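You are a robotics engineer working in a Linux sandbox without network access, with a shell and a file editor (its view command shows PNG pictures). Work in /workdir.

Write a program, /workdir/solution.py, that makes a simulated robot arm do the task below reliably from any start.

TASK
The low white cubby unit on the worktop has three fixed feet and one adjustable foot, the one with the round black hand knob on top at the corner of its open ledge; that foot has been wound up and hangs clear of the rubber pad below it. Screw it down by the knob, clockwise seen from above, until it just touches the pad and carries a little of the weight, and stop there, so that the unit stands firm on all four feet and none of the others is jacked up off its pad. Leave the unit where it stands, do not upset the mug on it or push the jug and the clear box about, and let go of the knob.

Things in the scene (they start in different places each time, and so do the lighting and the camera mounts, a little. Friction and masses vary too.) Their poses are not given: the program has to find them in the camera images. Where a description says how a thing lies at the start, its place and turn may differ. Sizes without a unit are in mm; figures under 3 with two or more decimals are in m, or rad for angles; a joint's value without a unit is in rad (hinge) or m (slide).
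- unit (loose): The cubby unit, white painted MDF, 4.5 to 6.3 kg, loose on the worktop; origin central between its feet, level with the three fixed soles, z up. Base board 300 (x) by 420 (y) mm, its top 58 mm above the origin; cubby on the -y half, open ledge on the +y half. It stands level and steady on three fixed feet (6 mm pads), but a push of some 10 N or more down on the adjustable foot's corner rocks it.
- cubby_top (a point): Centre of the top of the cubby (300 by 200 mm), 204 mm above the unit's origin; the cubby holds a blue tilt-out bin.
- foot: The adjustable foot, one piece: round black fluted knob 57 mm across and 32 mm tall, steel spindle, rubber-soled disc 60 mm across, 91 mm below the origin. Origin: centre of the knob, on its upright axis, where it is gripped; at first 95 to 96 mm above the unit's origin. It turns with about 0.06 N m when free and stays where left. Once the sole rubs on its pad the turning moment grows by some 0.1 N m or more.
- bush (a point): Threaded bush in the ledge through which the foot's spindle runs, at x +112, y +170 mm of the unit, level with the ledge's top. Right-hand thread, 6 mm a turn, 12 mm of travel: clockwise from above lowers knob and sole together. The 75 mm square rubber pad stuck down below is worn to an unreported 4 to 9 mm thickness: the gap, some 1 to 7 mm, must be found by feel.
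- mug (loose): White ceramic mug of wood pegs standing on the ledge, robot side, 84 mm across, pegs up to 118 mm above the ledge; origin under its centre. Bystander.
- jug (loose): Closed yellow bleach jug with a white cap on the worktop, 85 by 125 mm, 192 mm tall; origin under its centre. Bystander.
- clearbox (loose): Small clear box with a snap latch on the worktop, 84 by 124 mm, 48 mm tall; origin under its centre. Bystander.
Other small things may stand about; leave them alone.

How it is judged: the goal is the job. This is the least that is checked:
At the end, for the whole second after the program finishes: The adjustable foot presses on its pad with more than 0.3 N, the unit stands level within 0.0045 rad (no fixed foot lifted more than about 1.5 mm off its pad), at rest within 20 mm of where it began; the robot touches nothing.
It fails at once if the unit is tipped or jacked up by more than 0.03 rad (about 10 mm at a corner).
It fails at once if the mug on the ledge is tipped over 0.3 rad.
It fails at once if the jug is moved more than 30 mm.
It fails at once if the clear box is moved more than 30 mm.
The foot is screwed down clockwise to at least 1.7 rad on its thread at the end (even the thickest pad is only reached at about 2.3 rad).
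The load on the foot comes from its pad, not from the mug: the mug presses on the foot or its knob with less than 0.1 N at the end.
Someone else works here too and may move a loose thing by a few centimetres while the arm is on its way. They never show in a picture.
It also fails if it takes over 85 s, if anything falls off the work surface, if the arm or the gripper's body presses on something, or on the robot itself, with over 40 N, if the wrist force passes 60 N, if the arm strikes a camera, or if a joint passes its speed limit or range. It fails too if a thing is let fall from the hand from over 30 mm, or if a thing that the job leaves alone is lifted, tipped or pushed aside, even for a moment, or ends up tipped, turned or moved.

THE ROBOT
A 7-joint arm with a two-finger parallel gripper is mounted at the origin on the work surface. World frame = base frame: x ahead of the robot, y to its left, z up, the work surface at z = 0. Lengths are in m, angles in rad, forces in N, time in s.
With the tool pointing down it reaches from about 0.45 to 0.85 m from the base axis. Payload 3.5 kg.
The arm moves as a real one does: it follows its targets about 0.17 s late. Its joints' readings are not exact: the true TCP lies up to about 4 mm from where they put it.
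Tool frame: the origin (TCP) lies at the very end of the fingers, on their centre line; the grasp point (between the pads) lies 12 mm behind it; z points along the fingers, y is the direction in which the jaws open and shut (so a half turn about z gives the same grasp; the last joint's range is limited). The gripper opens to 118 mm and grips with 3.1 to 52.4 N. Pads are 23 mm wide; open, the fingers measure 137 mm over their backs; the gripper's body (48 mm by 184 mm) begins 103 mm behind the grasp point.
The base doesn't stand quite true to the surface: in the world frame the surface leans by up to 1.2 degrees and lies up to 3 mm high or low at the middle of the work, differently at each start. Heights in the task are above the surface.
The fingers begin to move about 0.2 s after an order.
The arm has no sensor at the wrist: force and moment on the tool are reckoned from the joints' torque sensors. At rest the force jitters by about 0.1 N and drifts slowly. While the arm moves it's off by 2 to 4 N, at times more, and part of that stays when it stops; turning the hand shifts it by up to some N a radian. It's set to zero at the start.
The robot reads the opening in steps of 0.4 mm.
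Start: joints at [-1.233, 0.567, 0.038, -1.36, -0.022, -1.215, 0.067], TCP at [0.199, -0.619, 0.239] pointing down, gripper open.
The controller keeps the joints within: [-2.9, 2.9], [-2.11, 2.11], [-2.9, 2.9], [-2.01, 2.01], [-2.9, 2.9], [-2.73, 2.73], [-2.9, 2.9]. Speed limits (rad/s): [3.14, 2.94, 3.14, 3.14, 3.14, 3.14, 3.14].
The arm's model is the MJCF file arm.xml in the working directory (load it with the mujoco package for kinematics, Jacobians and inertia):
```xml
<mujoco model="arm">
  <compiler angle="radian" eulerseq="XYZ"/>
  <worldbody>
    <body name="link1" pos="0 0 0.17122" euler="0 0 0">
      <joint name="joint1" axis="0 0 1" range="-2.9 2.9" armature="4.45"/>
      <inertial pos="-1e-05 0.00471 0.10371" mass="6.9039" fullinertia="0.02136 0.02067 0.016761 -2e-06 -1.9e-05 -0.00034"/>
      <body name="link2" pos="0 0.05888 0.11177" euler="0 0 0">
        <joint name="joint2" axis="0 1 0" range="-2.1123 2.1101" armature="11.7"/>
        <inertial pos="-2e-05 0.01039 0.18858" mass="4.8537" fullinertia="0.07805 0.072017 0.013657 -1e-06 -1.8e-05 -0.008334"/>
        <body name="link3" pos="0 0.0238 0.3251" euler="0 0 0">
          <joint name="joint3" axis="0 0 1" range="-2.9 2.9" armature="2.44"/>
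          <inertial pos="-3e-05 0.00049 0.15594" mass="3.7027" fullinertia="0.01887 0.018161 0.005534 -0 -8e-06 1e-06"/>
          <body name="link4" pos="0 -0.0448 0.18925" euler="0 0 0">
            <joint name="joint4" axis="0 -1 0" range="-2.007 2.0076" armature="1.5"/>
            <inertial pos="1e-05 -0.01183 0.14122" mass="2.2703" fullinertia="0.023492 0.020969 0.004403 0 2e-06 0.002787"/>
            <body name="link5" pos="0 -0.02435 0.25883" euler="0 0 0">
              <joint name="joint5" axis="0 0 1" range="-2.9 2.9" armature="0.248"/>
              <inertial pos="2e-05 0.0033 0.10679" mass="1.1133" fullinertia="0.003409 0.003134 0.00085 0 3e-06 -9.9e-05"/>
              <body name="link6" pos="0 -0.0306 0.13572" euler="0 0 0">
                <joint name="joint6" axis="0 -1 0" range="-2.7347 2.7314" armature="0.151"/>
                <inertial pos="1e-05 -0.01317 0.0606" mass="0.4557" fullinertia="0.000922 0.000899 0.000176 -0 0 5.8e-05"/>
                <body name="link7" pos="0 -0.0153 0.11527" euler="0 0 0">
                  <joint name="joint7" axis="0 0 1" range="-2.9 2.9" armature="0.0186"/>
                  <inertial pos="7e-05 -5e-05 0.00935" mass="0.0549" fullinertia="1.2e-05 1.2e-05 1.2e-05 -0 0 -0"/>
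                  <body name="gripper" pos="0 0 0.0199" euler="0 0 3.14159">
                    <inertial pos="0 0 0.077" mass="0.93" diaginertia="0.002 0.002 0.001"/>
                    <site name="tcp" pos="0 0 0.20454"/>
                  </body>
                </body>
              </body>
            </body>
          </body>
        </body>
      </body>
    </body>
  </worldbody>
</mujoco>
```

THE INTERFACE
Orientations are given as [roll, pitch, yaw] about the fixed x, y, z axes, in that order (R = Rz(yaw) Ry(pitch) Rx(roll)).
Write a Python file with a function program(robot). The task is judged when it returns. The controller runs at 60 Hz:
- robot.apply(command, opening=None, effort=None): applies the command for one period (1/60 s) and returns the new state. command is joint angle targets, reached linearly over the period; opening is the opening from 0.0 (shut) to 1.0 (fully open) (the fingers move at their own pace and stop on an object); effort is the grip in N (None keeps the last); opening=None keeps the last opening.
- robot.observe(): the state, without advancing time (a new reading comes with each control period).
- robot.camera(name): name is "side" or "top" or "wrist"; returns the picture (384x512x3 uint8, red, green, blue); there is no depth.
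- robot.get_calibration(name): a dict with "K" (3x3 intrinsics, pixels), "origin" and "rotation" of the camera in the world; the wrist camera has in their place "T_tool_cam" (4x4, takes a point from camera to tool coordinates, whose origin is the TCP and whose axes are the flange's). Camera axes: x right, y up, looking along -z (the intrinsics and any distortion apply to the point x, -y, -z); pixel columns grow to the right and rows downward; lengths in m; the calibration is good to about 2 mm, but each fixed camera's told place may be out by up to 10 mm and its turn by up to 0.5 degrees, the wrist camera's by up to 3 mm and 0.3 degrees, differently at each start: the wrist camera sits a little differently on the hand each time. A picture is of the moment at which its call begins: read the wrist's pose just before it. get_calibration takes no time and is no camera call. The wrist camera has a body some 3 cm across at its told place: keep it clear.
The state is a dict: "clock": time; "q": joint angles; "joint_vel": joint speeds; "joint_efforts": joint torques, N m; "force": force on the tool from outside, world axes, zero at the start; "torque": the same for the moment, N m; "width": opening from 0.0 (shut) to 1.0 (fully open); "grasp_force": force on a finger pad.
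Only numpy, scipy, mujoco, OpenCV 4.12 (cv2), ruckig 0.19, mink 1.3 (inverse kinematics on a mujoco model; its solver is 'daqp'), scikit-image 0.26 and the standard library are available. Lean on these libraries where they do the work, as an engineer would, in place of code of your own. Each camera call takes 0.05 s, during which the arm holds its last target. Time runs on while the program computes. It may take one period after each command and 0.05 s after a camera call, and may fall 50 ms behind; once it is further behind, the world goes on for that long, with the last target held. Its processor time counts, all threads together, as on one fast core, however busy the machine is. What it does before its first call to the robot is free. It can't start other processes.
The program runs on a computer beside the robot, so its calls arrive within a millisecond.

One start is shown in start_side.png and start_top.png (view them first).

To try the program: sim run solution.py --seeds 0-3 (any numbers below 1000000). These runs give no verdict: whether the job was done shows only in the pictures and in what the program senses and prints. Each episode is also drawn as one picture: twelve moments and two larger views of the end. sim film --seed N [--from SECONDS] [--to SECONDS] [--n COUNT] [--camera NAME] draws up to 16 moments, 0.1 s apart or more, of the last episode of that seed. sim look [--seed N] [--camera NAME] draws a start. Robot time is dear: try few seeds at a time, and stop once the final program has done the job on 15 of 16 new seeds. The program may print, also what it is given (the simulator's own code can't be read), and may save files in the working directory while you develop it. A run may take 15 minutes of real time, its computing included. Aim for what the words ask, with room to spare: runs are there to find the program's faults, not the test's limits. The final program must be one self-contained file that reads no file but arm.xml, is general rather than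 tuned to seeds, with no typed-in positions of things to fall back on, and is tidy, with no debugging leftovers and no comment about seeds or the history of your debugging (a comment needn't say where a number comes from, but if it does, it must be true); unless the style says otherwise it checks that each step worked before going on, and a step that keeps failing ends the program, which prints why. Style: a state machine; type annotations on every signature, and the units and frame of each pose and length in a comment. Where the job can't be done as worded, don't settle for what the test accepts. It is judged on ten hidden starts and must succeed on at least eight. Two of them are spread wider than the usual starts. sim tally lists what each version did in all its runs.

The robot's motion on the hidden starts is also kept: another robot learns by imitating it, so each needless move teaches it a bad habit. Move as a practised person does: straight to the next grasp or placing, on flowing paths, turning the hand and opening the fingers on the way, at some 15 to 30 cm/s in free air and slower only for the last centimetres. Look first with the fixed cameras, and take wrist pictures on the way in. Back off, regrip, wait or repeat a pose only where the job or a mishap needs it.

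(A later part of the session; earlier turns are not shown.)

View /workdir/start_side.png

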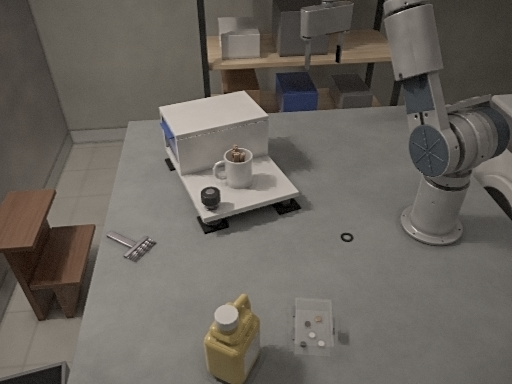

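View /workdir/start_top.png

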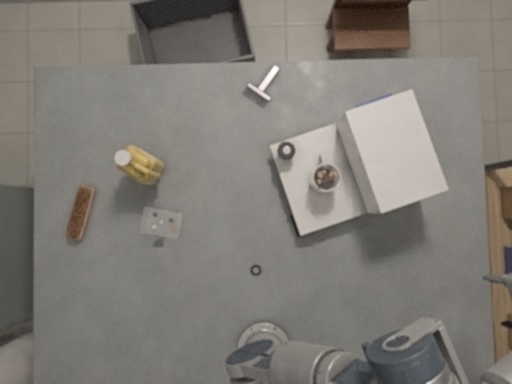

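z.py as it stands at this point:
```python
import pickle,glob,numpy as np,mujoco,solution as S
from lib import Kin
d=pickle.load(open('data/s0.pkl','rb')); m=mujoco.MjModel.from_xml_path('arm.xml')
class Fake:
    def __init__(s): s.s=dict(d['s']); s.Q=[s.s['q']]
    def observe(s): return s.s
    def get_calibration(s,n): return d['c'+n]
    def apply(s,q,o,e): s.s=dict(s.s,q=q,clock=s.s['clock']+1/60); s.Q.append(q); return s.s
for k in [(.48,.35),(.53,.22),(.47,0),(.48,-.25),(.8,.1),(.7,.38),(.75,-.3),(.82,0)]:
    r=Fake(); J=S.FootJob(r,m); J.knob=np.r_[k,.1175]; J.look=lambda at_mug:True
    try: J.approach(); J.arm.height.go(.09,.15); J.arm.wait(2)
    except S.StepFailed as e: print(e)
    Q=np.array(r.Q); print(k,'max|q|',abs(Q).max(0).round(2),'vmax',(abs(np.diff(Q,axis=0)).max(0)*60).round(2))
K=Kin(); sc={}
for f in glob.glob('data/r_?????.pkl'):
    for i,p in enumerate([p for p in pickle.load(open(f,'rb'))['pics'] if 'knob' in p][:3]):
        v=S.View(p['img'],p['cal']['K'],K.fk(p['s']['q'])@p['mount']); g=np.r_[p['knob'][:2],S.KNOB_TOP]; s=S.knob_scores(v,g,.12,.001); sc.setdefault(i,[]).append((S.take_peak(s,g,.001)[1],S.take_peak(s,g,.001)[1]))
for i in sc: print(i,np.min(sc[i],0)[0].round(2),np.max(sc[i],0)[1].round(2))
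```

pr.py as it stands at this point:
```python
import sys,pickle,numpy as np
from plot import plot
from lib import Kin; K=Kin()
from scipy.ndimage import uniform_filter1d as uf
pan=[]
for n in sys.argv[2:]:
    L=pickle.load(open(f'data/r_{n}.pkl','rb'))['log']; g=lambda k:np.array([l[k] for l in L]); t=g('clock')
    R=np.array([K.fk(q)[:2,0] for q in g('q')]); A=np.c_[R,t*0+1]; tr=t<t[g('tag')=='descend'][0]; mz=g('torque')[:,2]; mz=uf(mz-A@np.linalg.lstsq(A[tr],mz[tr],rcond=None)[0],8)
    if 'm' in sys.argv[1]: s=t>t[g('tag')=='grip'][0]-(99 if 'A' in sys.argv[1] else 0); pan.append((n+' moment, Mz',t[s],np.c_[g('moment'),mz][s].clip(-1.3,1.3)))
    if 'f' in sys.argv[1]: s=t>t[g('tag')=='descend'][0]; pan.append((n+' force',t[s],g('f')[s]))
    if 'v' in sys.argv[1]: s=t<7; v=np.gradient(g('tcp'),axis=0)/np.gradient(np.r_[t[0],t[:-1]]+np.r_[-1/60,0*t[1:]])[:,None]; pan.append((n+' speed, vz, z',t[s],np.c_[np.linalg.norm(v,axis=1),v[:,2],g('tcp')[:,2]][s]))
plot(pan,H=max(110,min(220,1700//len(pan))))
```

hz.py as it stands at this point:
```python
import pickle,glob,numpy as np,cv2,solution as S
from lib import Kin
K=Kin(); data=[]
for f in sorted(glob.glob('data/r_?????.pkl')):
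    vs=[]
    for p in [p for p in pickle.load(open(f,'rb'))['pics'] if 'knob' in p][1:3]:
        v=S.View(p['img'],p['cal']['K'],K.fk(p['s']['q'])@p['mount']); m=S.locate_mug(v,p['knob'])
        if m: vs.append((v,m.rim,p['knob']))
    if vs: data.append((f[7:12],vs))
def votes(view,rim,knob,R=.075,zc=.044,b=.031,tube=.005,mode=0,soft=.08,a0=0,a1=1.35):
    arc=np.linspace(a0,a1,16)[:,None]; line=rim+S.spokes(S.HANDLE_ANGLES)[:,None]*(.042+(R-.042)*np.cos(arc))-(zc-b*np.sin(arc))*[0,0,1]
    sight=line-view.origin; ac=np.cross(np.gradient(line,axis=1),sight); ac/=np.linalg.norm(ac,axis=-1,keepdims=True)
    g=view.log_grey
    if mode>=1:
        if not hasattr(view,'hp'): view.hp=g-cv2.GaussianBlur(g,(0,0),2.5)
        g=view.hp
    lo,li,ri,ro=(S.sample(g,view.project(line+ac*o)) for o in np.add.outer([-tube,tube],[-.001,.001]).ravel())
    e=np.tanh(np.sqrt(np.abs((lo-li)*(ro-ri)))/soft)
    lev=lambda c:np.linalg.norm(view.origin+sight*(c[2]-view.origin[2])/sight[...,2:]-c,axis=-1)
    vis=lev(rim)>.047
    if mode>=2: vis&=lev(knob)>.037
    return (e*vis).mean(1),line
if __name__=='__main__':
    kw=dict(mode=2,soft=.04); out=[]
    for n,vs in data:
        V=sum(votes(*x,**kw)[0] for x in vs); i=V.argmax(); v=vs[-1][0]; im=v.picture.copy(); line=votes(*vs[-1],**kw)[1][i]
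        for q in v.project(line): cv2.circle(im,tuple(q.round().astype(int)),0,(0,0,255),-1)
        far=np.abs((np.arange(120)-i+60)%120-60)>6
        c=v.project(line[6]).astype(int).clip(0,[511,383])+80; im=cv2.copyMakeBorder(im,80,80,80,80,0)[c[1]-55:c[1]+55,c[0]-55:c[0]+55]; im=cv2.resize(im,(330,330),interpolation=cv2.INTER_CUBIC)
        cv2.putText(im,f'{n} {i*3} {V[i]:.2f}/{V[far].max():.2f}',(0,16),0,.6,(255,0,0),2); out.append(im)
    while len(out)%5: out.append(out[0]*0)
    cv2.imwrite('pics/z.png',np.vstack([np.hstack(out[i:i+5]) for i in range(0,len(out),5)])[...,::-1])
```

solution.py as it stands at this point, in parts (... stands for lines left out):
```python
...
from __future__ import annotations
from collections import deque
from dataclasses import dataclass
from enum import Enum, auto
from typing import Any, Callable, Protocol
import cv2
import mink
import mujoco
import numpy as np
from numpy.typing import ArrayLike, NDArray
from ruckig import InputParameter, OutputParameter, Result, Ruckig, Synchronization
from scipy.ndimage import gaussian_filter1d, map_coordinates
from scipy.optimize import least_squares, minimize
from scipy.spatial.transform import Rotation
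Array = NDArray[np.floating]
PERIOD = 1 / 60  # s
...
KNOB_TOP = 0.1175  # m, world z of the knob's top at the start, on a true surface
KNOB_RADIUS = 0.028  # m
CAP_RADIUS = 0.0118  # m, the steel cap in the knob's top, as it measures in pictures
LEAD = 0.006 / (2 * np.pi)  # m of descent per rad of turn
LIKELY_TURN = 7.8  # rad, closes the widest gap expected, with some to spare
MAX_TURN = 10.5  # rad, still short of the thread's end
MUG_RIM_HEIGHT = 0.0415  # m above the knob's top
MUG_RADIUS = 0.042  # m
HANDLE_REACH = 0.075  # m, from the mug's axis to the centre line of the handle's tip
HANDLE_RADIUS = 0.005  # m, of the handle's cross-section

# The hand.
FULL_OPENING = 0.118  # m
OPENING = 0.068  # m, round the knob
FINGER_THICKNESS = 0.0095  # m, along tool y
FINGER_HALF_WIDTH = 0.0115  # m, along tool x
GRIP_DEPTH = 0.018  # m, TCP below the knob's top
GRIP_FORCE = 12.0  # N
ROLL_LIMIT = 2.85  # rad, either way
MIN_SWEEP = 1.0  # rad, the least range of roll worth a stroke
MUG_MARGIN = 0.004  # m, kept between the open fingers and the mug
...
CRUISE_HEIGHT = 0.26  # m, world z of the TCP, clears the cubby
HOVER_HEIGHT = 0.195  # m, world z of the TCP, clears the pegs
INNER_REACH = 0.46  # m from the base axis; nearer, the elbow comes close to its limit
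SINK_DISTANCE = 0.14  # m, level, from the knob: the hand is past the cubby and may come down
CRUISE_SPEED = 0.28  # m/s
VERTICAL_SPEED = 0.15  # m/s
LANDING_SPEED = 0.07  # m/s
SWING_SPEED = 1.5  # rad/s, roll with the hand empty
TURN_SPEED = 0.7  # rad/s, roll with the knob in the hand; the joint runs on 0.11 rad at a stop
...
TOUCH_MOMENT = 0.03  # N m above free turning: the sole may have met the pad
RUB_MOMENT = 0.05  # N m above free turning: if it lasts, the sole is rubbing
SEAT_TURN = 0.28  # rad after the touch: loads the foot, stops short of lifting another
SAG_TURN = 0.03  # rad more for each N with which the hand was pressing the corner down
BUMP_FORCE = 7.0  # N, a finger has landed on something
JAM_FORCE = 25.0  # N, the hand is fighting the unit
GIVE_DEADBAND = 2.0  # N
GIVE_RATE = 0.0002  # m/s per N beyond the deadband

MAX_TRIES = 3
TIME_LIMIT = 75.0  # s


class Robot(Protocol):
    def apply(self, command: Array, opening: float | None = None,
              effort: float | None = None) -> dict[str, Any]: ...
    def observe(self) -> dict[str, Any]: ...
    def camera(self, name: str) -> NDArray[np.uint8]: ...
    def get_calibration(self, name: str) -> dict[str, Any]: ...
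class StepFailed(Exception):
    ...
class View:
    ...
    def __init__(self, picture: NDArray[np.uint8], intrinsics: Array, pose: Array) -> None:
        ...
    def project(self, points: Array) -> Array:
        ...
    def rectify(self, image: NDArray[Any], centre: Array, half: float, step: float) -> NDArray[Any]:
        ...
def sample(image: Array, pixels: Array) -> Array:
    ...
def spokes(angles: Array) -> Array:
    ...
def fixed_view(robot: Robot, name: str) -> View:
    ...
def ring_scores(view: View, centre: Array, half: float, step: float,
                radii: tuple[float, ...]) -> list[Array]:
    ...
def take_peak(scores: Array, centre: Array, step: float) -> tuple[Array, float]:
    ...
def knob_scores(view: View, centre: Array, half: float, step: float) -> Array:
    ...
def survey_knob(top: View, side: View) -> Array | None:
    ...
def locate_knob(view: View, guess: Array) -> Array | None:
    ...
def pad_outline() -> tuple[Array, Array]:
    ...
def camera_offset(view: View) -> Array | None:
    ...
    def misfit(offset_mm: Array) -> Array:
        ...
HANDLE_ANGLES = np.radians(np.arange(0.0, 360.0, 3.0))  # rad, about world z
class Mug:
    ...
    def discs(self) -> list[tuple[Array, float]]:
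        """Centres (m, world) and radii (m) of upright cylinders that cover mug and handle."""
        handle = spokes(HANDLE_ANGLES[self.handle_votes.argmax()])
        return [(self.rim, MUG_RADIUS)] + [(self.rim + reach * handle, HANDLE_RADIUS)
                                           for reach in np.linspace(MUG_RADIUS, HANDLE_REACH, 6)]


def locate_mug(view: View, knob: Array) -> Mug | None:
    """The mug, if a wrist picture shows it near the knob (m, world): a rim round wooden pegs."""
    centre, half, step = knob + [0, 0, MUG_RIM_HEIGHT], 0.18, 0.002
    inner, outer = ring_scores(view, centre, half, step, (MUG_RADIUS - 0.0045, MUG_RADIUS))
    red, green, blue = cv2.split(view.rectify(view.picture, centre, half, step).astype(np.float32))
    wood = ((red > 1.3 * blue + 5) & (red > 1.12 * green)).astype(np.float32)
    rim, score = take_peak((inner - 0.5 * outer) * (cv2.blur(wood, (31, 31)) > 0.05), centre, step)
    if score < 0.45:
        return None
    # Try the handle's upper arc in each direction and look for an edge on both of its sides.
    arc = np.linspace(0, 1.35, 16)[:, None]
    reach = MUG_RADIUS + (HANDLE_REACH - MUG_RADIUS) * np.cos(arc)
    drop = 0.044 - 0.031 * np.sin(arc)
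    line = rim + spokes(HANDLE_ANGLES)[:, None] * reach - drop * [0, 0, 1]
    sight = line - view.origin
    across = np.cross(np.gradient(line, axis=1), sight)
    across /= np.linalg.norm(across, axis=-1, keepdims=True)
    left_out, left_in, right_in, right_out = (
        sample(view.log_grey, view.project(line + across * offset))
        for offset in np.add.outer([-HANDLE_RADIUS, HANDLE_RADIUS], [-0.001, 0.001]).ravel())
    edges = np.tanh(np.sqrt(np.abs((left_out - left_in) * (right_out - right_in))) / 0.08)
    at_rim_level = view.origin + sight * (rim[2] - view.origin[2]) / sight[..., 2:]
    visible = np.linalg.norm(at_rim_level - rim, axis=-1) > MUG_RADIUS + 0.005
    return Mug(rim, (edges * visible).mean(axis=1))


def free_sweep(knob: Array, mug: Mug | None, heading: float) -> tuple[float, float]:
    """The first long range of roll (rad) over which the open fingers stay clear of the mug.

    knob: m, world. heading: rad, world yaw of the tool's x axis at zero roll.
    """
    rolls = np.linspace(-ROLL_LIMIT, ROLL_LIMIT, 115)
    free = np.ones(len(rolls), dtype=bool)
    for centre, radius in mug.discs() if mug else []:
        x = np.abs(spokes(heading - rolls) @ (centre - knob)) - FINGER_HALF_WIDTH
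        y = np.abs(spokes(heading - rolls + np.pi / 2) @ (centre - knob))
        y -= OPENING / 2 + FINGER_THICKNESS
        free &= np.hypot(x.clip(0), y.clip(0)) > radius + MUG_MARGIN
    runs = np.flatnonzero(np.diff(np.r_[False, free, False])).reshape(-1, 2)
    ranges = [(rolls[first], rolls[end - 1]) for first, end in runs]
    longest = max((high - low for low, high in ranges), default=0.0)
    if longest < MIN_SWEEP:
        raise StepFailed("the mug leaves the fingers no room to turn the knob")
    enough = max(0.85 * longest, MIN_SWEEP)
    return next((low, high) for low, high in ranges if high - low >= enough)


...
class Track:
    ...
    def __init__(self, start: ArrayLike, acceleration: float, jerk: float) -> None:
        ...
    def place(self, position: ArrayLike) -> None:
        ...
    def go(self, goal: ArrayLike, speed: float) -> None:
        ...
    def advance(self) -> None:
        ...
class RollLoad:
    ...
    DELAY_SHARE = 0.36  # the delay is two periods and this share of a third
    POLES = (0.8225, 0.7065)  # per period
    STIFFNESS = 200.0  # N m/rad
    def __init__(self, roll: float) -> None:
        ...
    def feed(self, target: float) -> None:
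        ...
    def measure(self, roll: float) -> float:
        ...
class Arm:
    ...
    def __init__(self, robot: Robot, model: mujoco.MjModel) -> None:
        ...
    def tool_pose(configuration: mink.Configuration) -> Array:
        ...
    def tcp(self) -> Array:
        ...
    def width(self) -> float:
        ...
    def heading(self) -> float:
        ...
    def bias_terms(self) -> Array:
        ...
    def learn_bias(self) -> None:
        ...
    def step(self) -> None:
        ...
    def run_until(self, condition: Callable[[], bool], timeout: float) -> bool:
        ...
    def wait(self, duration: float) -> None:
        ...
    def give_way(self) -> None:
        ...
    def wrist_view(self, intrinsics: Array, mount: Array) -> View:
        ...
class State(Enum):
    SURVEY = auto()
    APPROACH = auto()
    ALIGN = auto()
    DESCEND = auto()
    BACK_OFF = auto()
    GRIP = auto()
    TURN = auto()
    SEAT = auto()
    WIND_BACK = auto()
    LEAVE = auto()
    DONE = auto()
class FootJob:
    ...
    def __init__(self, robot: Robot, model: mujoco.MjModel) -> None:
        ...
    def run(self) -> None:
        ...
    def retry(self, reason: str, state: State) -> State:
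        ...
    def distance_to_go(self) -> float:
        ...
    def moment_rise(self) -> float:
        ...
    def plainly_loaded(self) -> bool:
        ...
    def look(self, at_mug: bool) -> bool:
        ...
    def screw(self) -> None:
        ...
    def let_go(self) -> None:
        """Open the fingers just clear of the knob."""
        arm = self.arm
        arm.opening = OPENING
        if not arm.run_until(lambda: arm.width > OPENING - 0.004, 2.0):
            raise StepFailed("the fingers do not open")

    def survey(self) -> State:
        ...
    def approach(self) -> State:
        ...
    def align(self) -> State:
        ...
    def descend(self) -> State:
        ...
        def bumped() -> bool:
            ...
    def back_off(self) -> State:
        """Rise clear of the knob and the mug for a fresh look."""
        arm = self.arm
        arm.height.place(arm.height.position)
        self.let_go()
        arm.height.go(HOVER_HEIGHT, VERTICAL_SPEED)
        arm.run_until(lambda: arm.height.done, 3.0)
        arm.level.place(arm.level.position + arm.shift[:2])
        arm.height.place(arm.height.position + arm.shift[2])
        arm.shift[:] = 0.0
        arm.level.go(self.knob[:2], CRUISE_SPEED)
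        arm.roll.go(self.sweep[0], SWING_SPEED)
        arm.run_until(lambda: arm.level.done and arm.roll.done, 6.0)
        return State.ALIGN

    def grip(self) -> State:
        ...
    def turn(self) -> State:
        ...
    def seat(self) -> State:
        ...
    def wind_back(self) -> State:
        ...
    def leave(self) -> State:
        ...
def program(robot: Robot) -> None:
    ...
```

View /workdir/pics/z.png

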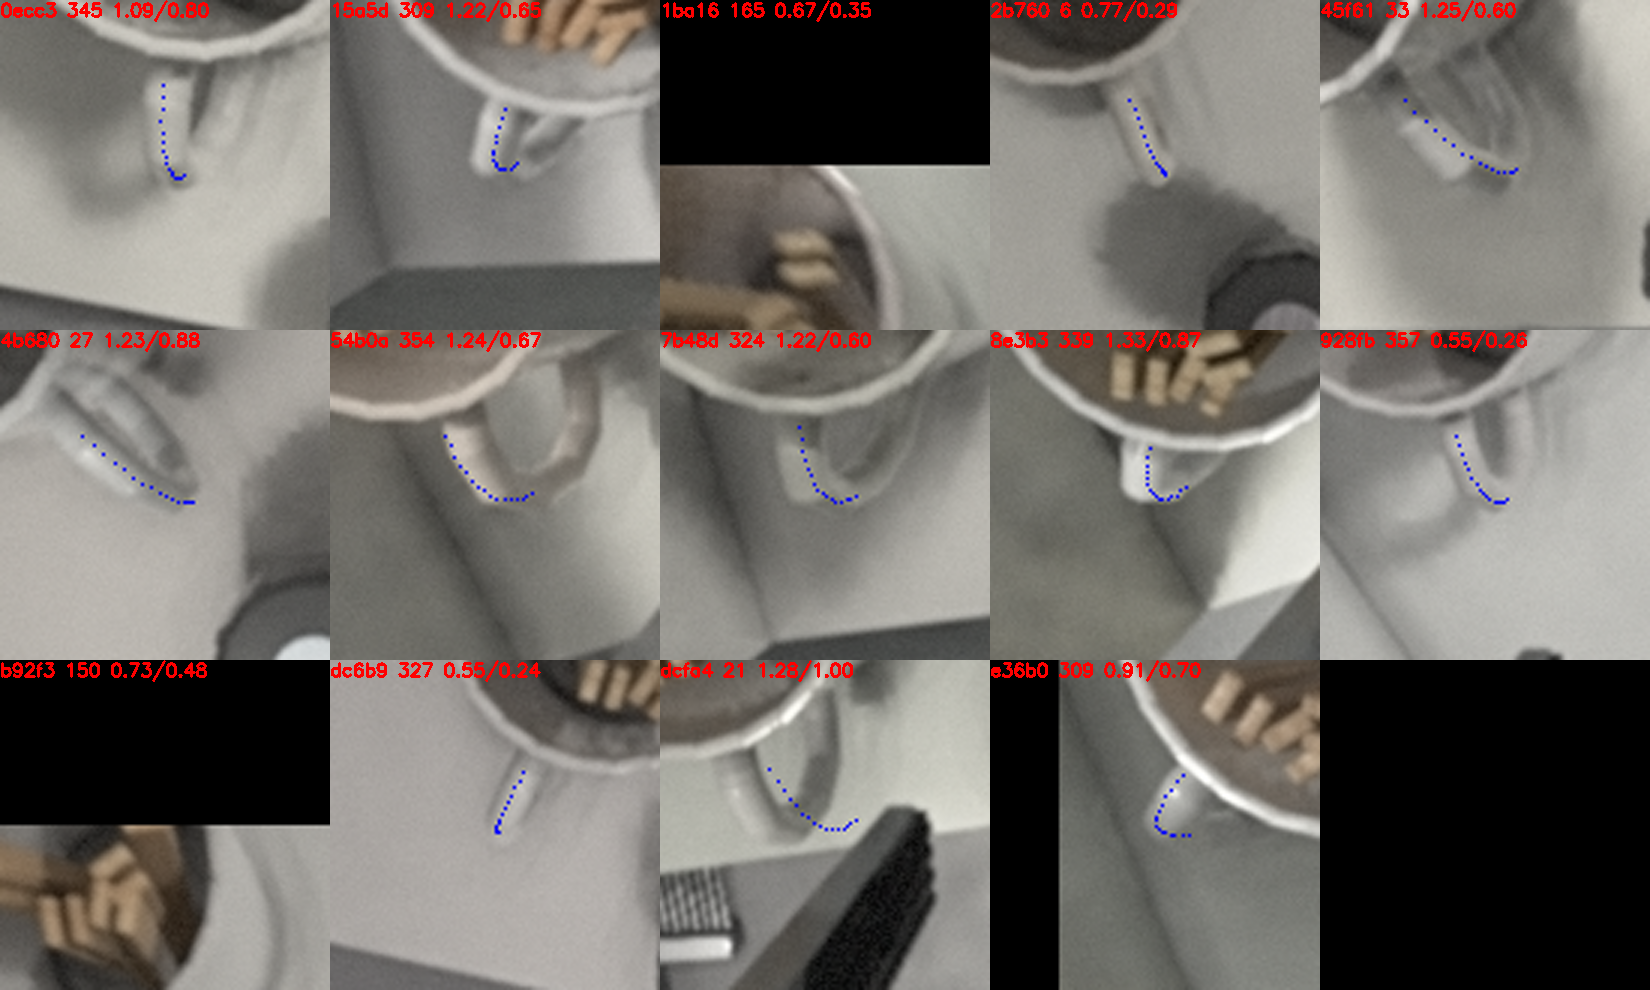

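```bash
cd /workdir; sed -i 's/    if mode>=2: vis&=lev(knob)>.037/    uv=view.project(line); vis\&=(lev(knob)>.037)\&((uv>6)\&(uv<[506,378])).all(-1)/' hz.py; cat > z.py <<'E'
from hz import *
import itertools
lab={'0ecc3':345,'15a5d':309,'2b760':6,'45f61':33,'4b680':27,'54b0a':354,'7b48d':324,'8e3b3':339,'928fb':357,'dc6b9':327,'dcfa4':12,'e36b0':309}
res=[]
for R,zc,b,t in itertools.product((.074,.077,.08),(.04,.044),(.031,.035),(.005,.006)):
    r=[]
    for n,vs in data:
        if n in lab:
            V=sum(votes(*x,R=R,zc=zc,b=b,tube=t,mode=2,soft=.04)[0] for x in vs); far=np.abs((np.arange(120)-lab[n]//3+60)%120-60)>4; r.append(V[~far].max()/V[far].max())
    res.append((round(np.mean(r),2),round(min(r),2),R,zc,b,t))
print(*[tuple(map(float,x)) for x in sorted(res)[::-1][:6]],sep='\n')
E
python z.py
```

```text
(2.0199999809265137, 1.3600000143051147, 0.074, 0.044, 0.031, 0.005)
(1.899999976158142, 1.2899999618530273, 0.074, 0.04, 0.031, 0.005)
(1.8899999856948853, 1.3200000524520874, 0.074, 0.044, 0.035, 0.005)
(1.809999942779541, 1.340000033378601, 0.074, 0.044, 0.035, 0.006)
(1.809999942779541, 1.190000057220459, 0.077, 0.044, 0.031, 0.005)
(1.7899999618530273, 1.0700000524520874, 0.074, 0.04, 0.035, 0.005)
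```

```bash
cd /workdir; python - <<'E'
s=open('solution.py').read()
def rep(a,b):
    global s
    assert s.count(a)==1,a
    s=s.replace(a,b)
def between(a,b,new):
    global s
    i=s.index(a); j=s.index(b,i); s=s[:i]+new+s[j:]
rep("HANDLE_REACH = 0.075","HANDLE_REACH = 0.074")
between("    # Try the handle's upper arc","def free_sweep",'''    return Mug(rim, handle_votes(view, rim, knob))


''')
rep("def locate_mug(",'''def handle_votes(view: View, rim: Array, knob: Array) -> Array:
    """Evidence for each of HANDLE_ANGLES: sharp edges on both sides of the handle's upper arc.

    rim, knob: m, world, centres of the mug's rim and of the knob's top.
    """
    arc = np.linspace(0, 1.35, 16)[:, None]  # rad, up from the handle's tip
    reach = MUG_RADIUS + (HANDLE_REACH - MUG_RADIUS) * np.cos(arc)  # m
    drop = 0.044 - 0.031 * np.sin(arc)  # m below the rim
    line = rim + spokes(HANDLE_ANGLES)[:, None] * reach - drop * [0, 0, 1]
    sight = line - view.origin
    across = np.cross(np.gradient(line, axis=1), sight)
    across /= np.linalg.norm(across, axis=-1, keepdims=True)
    detail = view.log_grey - cv2.GaussianBlur(view.log_grey, (0, 0), 2.5)  # without soft shadows
    left_out, left_in, right_in, right_out = (
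        sample(detail, view.project(line + across * offset))
        for offset in np.add.outer([-HANDLE_RADIUS, HANDLE_RADIUS], [-0.001, 0.001]).ravel())
    edges = np.tanh(np.sqrt(np.abs((left_out - left_in) * (right_out - right_in))) / 0.04)
    pixels = view.project(line)
    usable = ((pixels > 6) & (pixels < np.array(detail.shape[::-1]) - 6)).all(axis=-1)
    for centre, radius in ((rim, MUG_RADIUS + 0.005), (knob, KNOB_RADIUS + 0.009)):
        crossing = view.origin + sight * (centre[2] - view.origin[2]) / sight[..., 2:]
        usable &= np.linalg.norm(crossing - centre, axis=-1) > radius
    return (edges * usable).mean(axis=1)


def locate_mug(''')
rep("GIVE_RATE = 0.0002  # m/s per N beyond the deadband","GIVE_RATE = np.array([0.0004, 0.0004, 0.0002])  # m/s per N beyond the deadband, world axes")
rep('''        """Open the fingers just clear of the knob."""''','''        """Open the fingers just clear of the knob, and centre the hand on it again."""''')
rep('''            raise StepFailed("the fingers do not open")
''','''            raise StepFailed("the fingers do not open")
        arm.shift[:2] = 0.0
''')
rep("""        arm.level.place(arm.level.position + arm.shift[:2])
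        arm.height.place(arm.height.position + arm.shift[2])
        arm.shift[:] = 0.0
""","""        arm.height.place(arm.height.position + arm.shift[2])
        arm.shift[2] = 0.0
""")
open('solution.py','w').write(s)
E
echo '{}' > opt.json; sim run dev.py --seeds 200,204,205,1,3 | tee out.txt | grep -v -e drawn -e printed -e 'z 0.2[3-6]'; python pr.py mfv $(grep ' log ' out.txt | awk '{print $2}' | sed -n '1p;4p;5p')
```

View /workdir/pics/p.png

```text
seed 200: ran (14.97 s)
  peaks (forces smoothed over 0.04 s; joint_speed as a share of its limit): {'wrist_N': 13.05, 'joint_speed': 0.48}
    look True [622.9 181.5 122.3] z 0.229 mug 143 0.036s
    look True [623.5 180.7 120.8] z 0.181 mug 143 0.028s
    The foot bears on its pad after 4.90 rad: the moment is up by 0.14 N m.
    survey@0.0 approach@0.0 align@3.4 descend@3.8 grip@5.2 turn@5.5 seat@12.2 leave@12.6 end 13.7
    offset [-1.2  1.   1.3] sweep [-2.85  2.85] free 0.252 shift [ 0.  0. -0.]
    backstop stat 0.06 thr 0.29 Fmax [ 6.  12.4  3.4] Fz+ 2.8 Fend [-0.2  1.7 -0.2]
    log 1ba16
seed 204: ran (12.42 s)
  peaks (forces smoothed over 0.04 s; joint_speed as a share of its limit): {'wrist_N': 15.22, 'joint_speed': 0.48}
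    look True [666.3 161.7 120.8] z 0.178 mug 78 0.026s
    The foot bears on its pad after 3.17 rad: the moment is up by 0.18 N m.
    survey@0.0 approach@0.0 align@3.4 descend@3.8 grip@5.1 turn@5.4 seat@9.5 leave@10.1 end 11.1
    offset [0.2 1.1 0.6] sweep [-2.85  2.85] free 0.269 shift [0.  0.  0.8]
    backstop stat 0.04 thr 0.22 Fmax [6.9 9.  9.7] Fz+ 9.7 Fend [-4.7  5.1  6.3]
    log dc6b9
seed 205: ran (10.42 s)
  peaks (forces smoothed over 0.04 s; joint_speed as a share of its limit): {'wrist_N': 8.19, 'joint_speed': 0.48}
    look True [715.9  21.5 119.3] z 0.178 mug None 0.028s
    The foot bears on its pad after 1.97 rad: the moment is up by 0.19 N m.
    survey@0.0 approach@0.0 align@3.1 descend@3.4 grip@4.8 turn@5.1 seat@7.6 leave@8.0 end 9.1
    offset [-2.7  1.9  2.9] sweep [-2.85  2.85] free 0.261 shift [ 0.  0. -0.]
    backstop stat -0.07 thr 0.28 Fmax [3.4 7.9 3.6] Fz+ 2.0 Fend [-3.4 -2.7  1.3]
    log 82ff3
seed 1: ran (20.37 s)
  peaks (forces smoothed over 0.04 s; joint_speed as a share of its limit): {'wrist_N': 11.57, 'joint_speed': 0.48}
    look True [617.  233.1 118.1] z 0.227 mug None 0.028s
    look True [616.8 233.5 117.7] z 0.177 mug None 0.029s
    The foot bears on its pad after 6.55 rad: the moment is up by 0.21 N m.
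    survey@0.0 approach@0.0 align@3.5 descend@4.0 grip@5.3 turn@5.6 wind_back@13.5 grip@15.9 turn@16.2 seat@17.6 leave@18.0 end 19.1
    offset [0.7 2.4 2.6] sweep [-2.85  2.85] free 0.351 shift [ 0.   0.  -0.1]
    backstop stat 0.12 thr 0.22 Fmax [6.9 4.2 8.7] Fz+ 4.3 Fend [-0.4 -2.5  3. ]
    log ba3a8
seed 3: ran (19.55 s, 0.05 s of it while the program computed)
  peaks (forces smoothed over 0.04 s; joint_speed as a share of its limit): {'wrist_N': 10.65, 'joint_speed': 0.48}
    look True [624.7  42.4 120.7] z 0.18 mug 61 0.026s
    The foot bears on its pad after 6.43 rad: the moment is up by 0.21 N m.
    survey@0.0 approach@0.0 align@2.9 descend@3.3 grip@4.6 turn@4.9 wind_back@12.8 grip@15.2 turn@15.6 seat@16.6 leave@17.1 end 18.2
    offset [-0.5  0.3  3.4] sweep [-2.85  2.85] free 0.587 shift [0.  0.  0.4]
    backstop stat 0.07 thr 0.18 Fmax [7.  6.6 8.4] Fz+ 8.4 Fend [5.4 1.4 8.4]
    log 2b760
5 run
```

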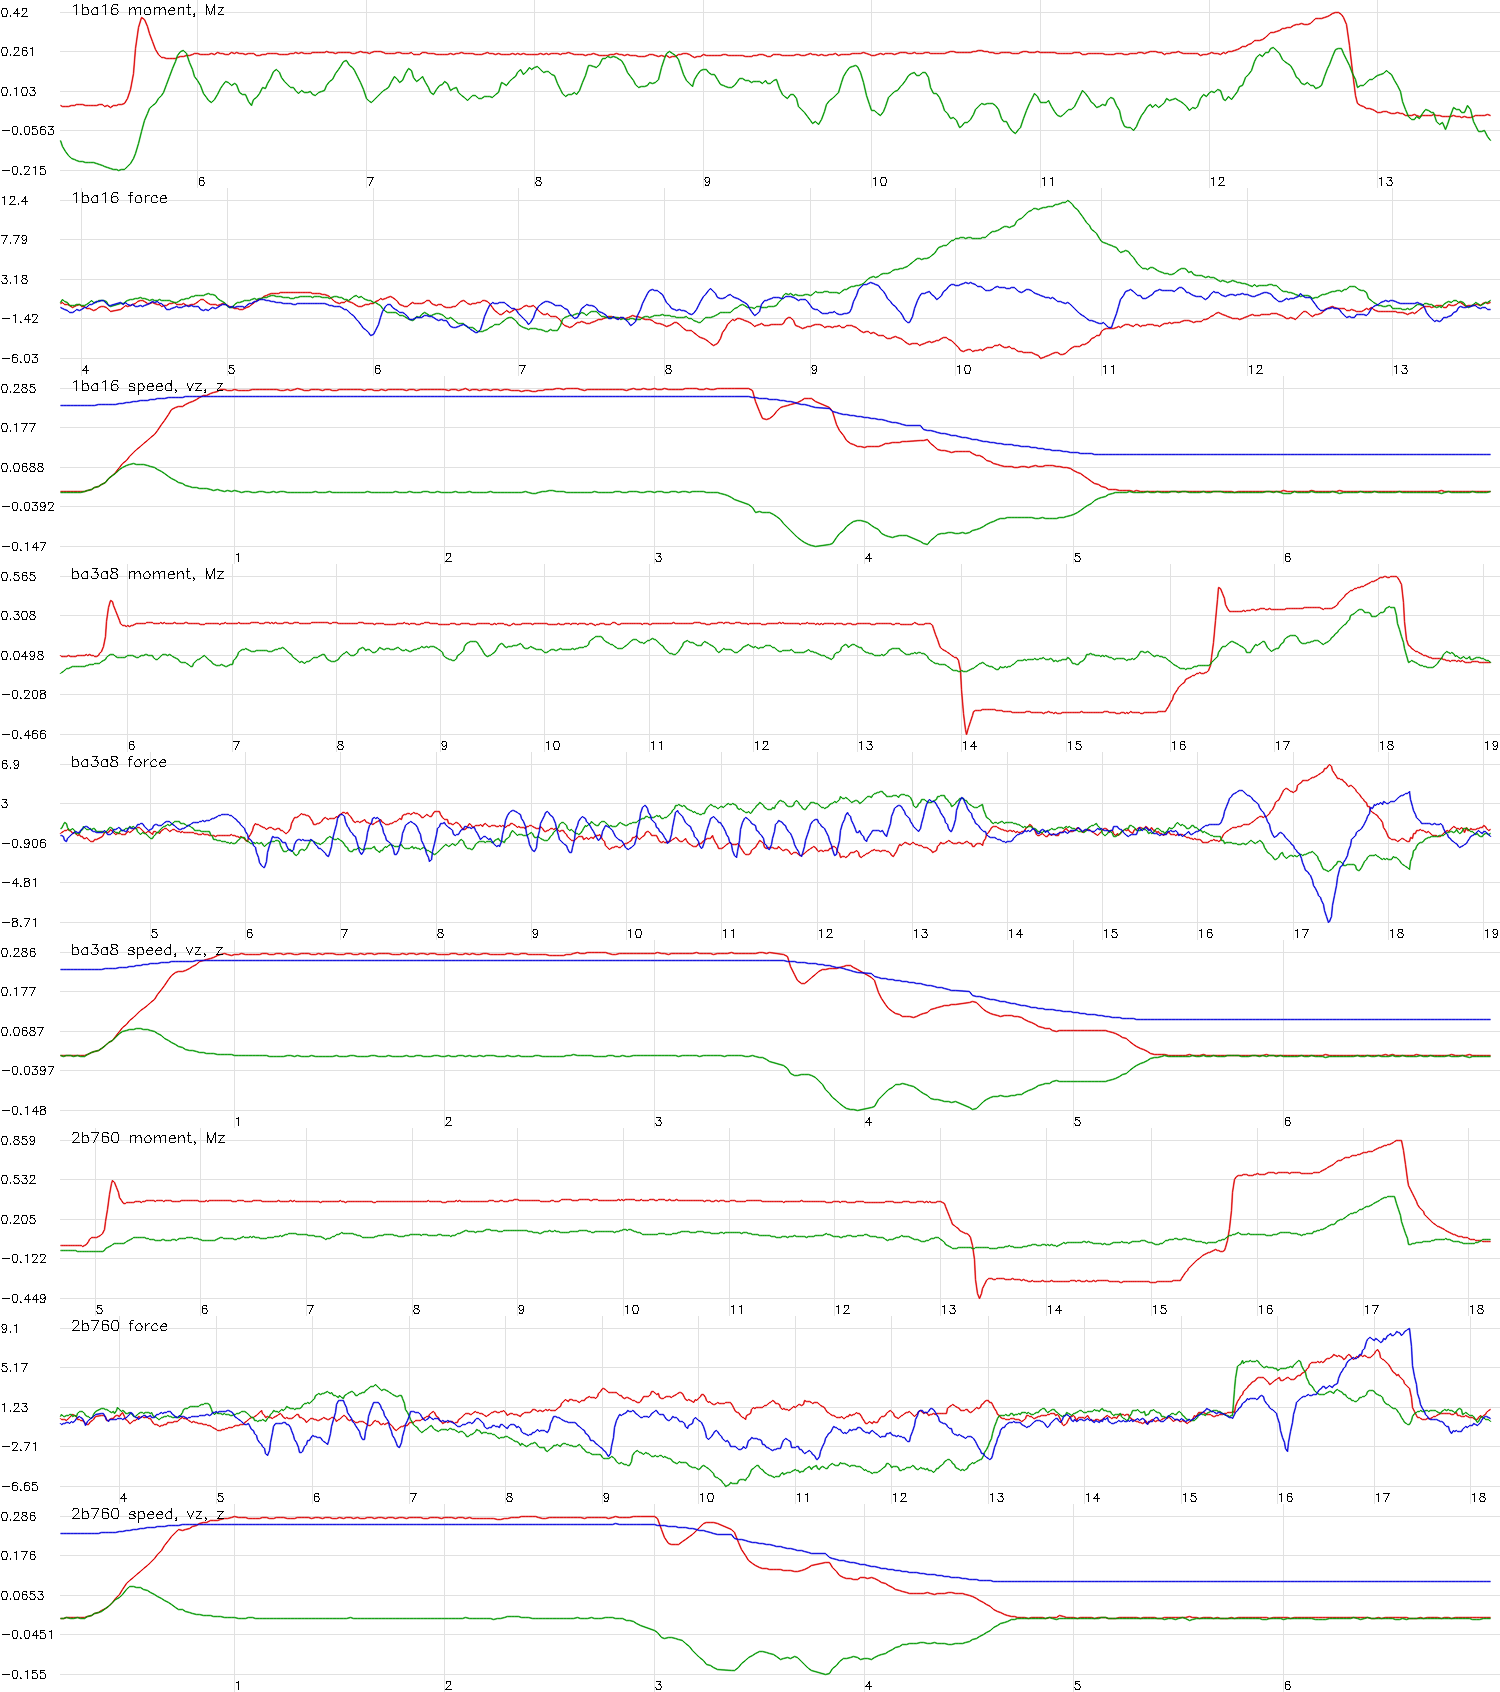

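```bash
cd /workdir; sim run solution.py --seeds 300-315 | grep -v printed | sed 's/(forces smoothed.*limit)//'
```

```text
seed 300: ran (12.75 s)
  peaks : {'wrist_N': 4.96, 'joint_speed': 0.48}
    The foot bears on its pad after 4.14 rad: the moment is up by 0.17 N m.
seed 301: ran (13.77 s)
  peaks : {'wrist_N': 4.91, 'joint_speed': 0.48}
    The foot bears on its pad after 4.31 rad: the moment is up by 0.25 N m.
seed 302: ran (11.38 s)
  peaks : {'wrist_N': 7.82, 'joint_speed': 0.48}
    The foot bears on its pad after 2.54 rad: the moment is up by 0.21 N m.
seed 303: ran (15.68 s)
  peaks : {'wrist_N': 13.38, 'joint_speed': 0.48}
    The foot bears on its pad after 5.69 rad: the moment is up by 0.19 N m.
seed 304: ran (20.38 s)
  peaks : {'wrist_N': 9.66, 'joint_speed': 0.48}
    The foot bears on its pad after 6.95 rad: the moment is up by 0.25 N m.
seed 305: ran (11.25 s)
  peaks : {'wrist_N': 4.42, 'joint_speed': 0.48}
    The foot bears on its pad after 2.84 rad: the moment is up by 0.13 N m.
seed 306: ran (13.75 s)
  peaks : {'wrist_N': 4.88, 'joint_speed': 0.48}
    The foot bears on its pad after 4.24 rad: the moment is up by 0.13 N m.
seed 307: ran (19.95 s)
  peaks : {'wrist_N': 4.92, 'joint_speed': 0.48}
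    The foot bears on its pad after 6.62 rad: the moment is up by 0.16 N m.
seed 308: ran (13.4 s)
  peaks : {'wrist_N': 7.56, 'joint_speed': 0.48}
    The foot bears on its pad after 4.30 rad: the moment is up by 0.15 N m.
seed 309: ran (18.87 s)
  peaks : {'wrist_N': 6.47, 'joint_speed': 0.48}
    The foot bears on its pad after 6.21 rad: the moment is up by 0.25 N m.
seed 310: ran (21.07 s)
  peaks : {'wrist_N': 19.11, 'joint_speed': 0.48}
    The foot bears on its pad after 7.19 rad: the moment is up by 0.18 N m.
seed 311: ran (19.55 s)
  peaks : {'wrist_N': 9.3, 'joint_speed': 0.48}
    The foot bears on its pad after 6.48 rad: the moment is up by 0.23 N m.
seed 312: ran (10.38 s)
  peaks : {'wrist_N': 6.21, 'joint_speed': 0.48}
    The foot bears on its pad after 2.21 rad: the moment is up by 0.17 N m.
seed 313: ran (12.92 s)
  peaks : {'wrist_N': 4.79, 'joint_speed': 0.48}
    The foot bears on its pad after 3.80 rad: the moment is up by 0.24 N m.
seed 314: ran (13.95 s)
  peaks : {'wrist_N': 8.74, 'joint_speed': 0.48}
    The foot bears on its pad after 4.27 rad: the moment is up by 0.17 N m.
seed 315: ran (19.8 s)
  peaks : {'wrist_N': 10.27, 'joint_speed': 0.48}
    The foot bears on its pad after 6.24 rad: the moment is up by 0.29 N m.
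seed 300 drawn, picture: /workdir/pics/film_88_300.png
seed 301 drawn, picture: /workdir/pics/film_88_301.png
seed 302 drawn, picture: /workdir/pics/film_88_302.png
seed 303 drawn, picture: /workdir/pics/film_88_303.png
seed 304 drawn, picture: /workdir/pics/film_88_304.png
seed 305 drawn, picture: /workdir/pics/film_88_305.png
seed 306 drawn, picture: /workdir/pics/film_88_306.png
seed 307 drawn, picture: /workdir/pics/film_88_307.png
seed 308 drawn, picture: /workdir/pics/film_88_308.png
seed 309 drawn, picture: /workdir/pics/film_88_309.png
seed 310 drawn, picture: /workdir/pics/film_88_310.png
seed 311 drawn, picture: /workdir/pics/film_88_311.png
seed 312 drawn, picture: /workdir/pics/film_88_312.png
seed 313 drawn, picture: /workdir/pics/film_88_313.png
seed 314 drawn, picture: /workdir/pics/film_88_314.png
seed 315 drawn, picture: /workdir/pics/film_88_315.png
16 run
```

View /workdir/pics/film_88_310.png

```bash
cd /workdir; python - <<'E'
import cv2,numpy as np
im=cv2.imread('pics/film_88_310.png'); print(im.shape)
E
sim tally | tail -8; sed -n 1,85p solution.py; grep -n "ROLL_LIMIT\|ArrayLike\|Callable" solution.py | head -3; awk 'length>100' solution.py
```

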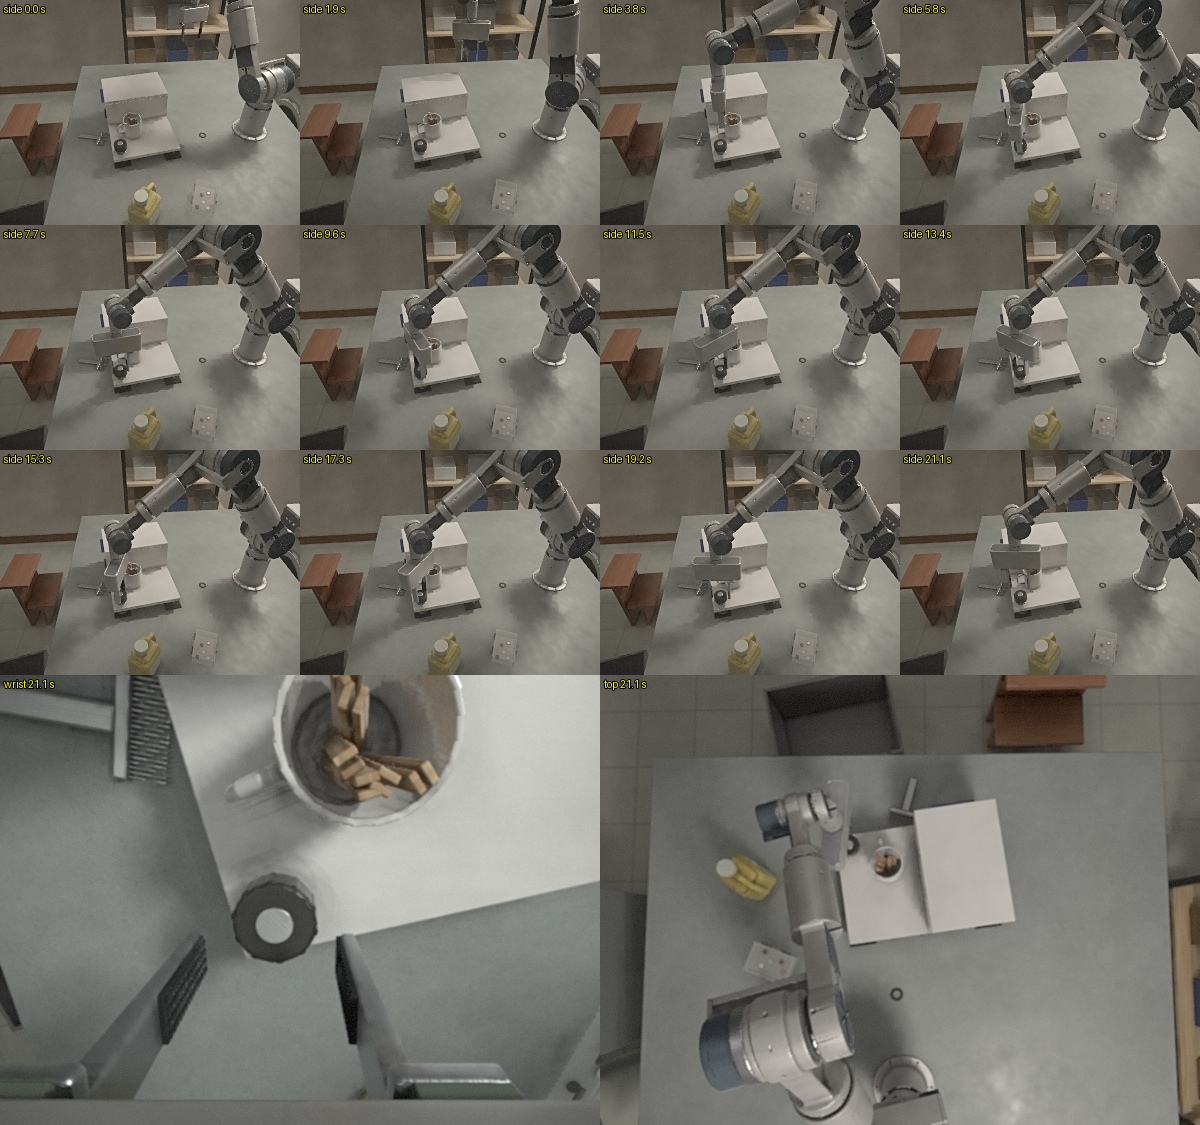

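```text
(1125, 1200, 3)
version 6, dev.py: 5 runs, on seeds 4,11,41,69,85; peak wrist force 20 N, highest fall 0 mm, largest shift of a thing to be left alone 7 mm
version 7, dev.py: 6 runs, on seeds 0-1,5,41,69,85; peak wrist force 23 N, highest fall 0 mm, largest shift of a thing to be left alone 1 mm
version 8, dev.py: 4 runs, on seeds 0,5,69,85; peak wrist force 20 N, highest fall 0 mm, largest shift of a thing to be left alone 1 mm
version 9, e5.py: 2 runs, on seeds 5,69; peak wrist force 5 N, highest fall 0 mm, largest shift of a thing to be left alone 0 mm
version 10, e6.py: 2 runs, on seeds 5,85; peak wrist force 13 N, highest fall 0 mm, largest shift of a thing to be left alone 0 mm
version 11, dev.py: 6 runs, on seeds 0,2-3,5,69,85; peak wrist force 12 N, highest fall 0 mm, largest shift of a thing to be left alone 1 mm
version 12, dev.py: 20 runs, on seeds 0-3,5,85,200-207; peak wrist force 22 N, highest fall 0 mm, largest shift of a thing to be left alone 2 mm
version 13, solution.py as it stands: 16 runs, on seeds 300-315; peak wrist force 19 N, highest fall 0 mm, largest shift of a thing to be left alone 0 mm
"""Screw the cubby unit's adjustable foot down until it just bears on its pad.

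The fixed cameras find the knob; the wrist camera, calibrated on the finger pads, centres the
hand on it on the way in and checks that the mug is clear of the fingers' sweep. The last joint
then turns the knob while the hand follows the thread down. The pad is felt as wind-up of that
joint's servo, which is far less noisy than the moment reckoned from the torque sensors.

Units: m, rad, s, N, N m. Frames: "world" is the robot's base frame; "tool" has its origin at
the TCP, z along the fingers and y along the jaws' travel. "Roll" is the last joint's angle: with
the tool pointing down, rising roll turns the hand clockwise seen from above.
"""
from __future__ import annotations

from collections import deque
from dataclasses import dataclass
from enum import Enum, auto
from typing import Any, Callable, Protocol

import cv2
import mink
import mujoco
import numpy as np
from numpy.typing import ArrayLike, NDArray
from ruckig import InputParameter, OutputParameter, Result, Ruckig, Synchronization
from scipy.ndimage import gaussian_filter1d, map_coordinates
from scipy.optimize import least_squares, minimize
from scipy.spatial.transform import Rotation

Array = NDArray[np.floating]

PERIOD = 1 / 60  # s

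# The scene.
KNOB_TOP = 0.1175  # m, world z of the knob's top at the start, on a true surface
KNOB_RADIUS = 0.028  # m
CAP_RADIUS = 0.0118  # m, the steel cap in the knob's top, as it measures in pictures
LEAD = 0.006 / (2 * np.pi)  # m of descent per rad of turn
LIKELY_TURN = 7.8  # rad, closes the widest gap expected, with some to spare
MAX_TURN = 10.5  # rad, still short of the thread's end
MUG_RIM_HEIGHT = 0.0415  # m above the knob's top
MUG_RADIUS = 0.042  # m
HANDLE_REACH = 0.074  # m, from the mug's axis to the centre line of the handle's tip
HANDLE_RADIUS = 0.005  # m, of the handle's cross-section

# The hand.
FULL_OPENING = 0.118  # m
OPENING = 0.068  # m, round the knob
FINGER_THICKNESS = 0.0095  # m, along tool y
FINGER_HALF_WIDTH = 0.0115  # m, along tool x
GRIP_DEPTH = 0.018  # m, TCP below the knob's top
GRIP_FORCE = 12.0  # N
ROLL_LIMIT = 2.85  # rad, either way
MIN_SWEEP = 1.0  # rad, the least range of roll worth a stroke
MUG_MARGIN = 0.004  # m, kept between the open fingers and the mug

# Motion.
CRUISE_HEIGHT = 0.26  # m, world z of the TCP, clears the cubby
HOVER_HEIGHT = 0.195  # m, world z of the TCP, clears the pegs
INNER_REACH = 0.46  # m from the base axis; nearer, the elbow comes close to its limit
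SINK_DISTANCE = 0.14  # m, level, from the knob: the hand is past the cubby and may come down
CRUISE_SPEED = 0.28  # m/s
VERTICAL_SPEED = 0.15  # m/s
LANDING_SPEED = 0.07  # m/s
SWING_SPEED = 1.5  # rad/s, roll with the hand empty
TURN_SPEED = 0.7  # rad/s, roll with the knob in the hand; the joint runs on 0.11 rad at a stop

# Feel.
TOUCH_MOMENT = 0.03  # N m above free turning: the sole may have met the pad
RUB_MOMENT = 0.05  # N m above free turning: if it lasts, the sole is rubbing
SEAT_TURN = 0.28  # rad after the touch: loads the foot, stops short of lifting another
SAG_TURN = 0.03  # rad more for each N with which the hand was pressing the corner down
BUMP_FORCE = 7.0  # N, a finger has landed on something
JAM_FORCE = 25.0  # N, the hand is fighting the unit
GIVE_DEADBAND = 2.0  # N
GIVE_RATE = np.array([0.0004, 0.0004, 0.0002])  # m/s per N beyond the deadband, world axes

MAX_TRIES = 3
TIME_LIMIT = 75.0  # s


class Robot(Protocol):
    def apply(self, command: Array, opening: float | None = None,
              effort: float | None = None) -> dict[str, Any]: ...

    def observe(self) -> dict[str, Any]: ...
17:from typing import Any, Callable, Protocol
23:from numpy.typing import ArrayLike, NDArray
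52:ROLL_LIMIT = 2.85  # rad, either way
```

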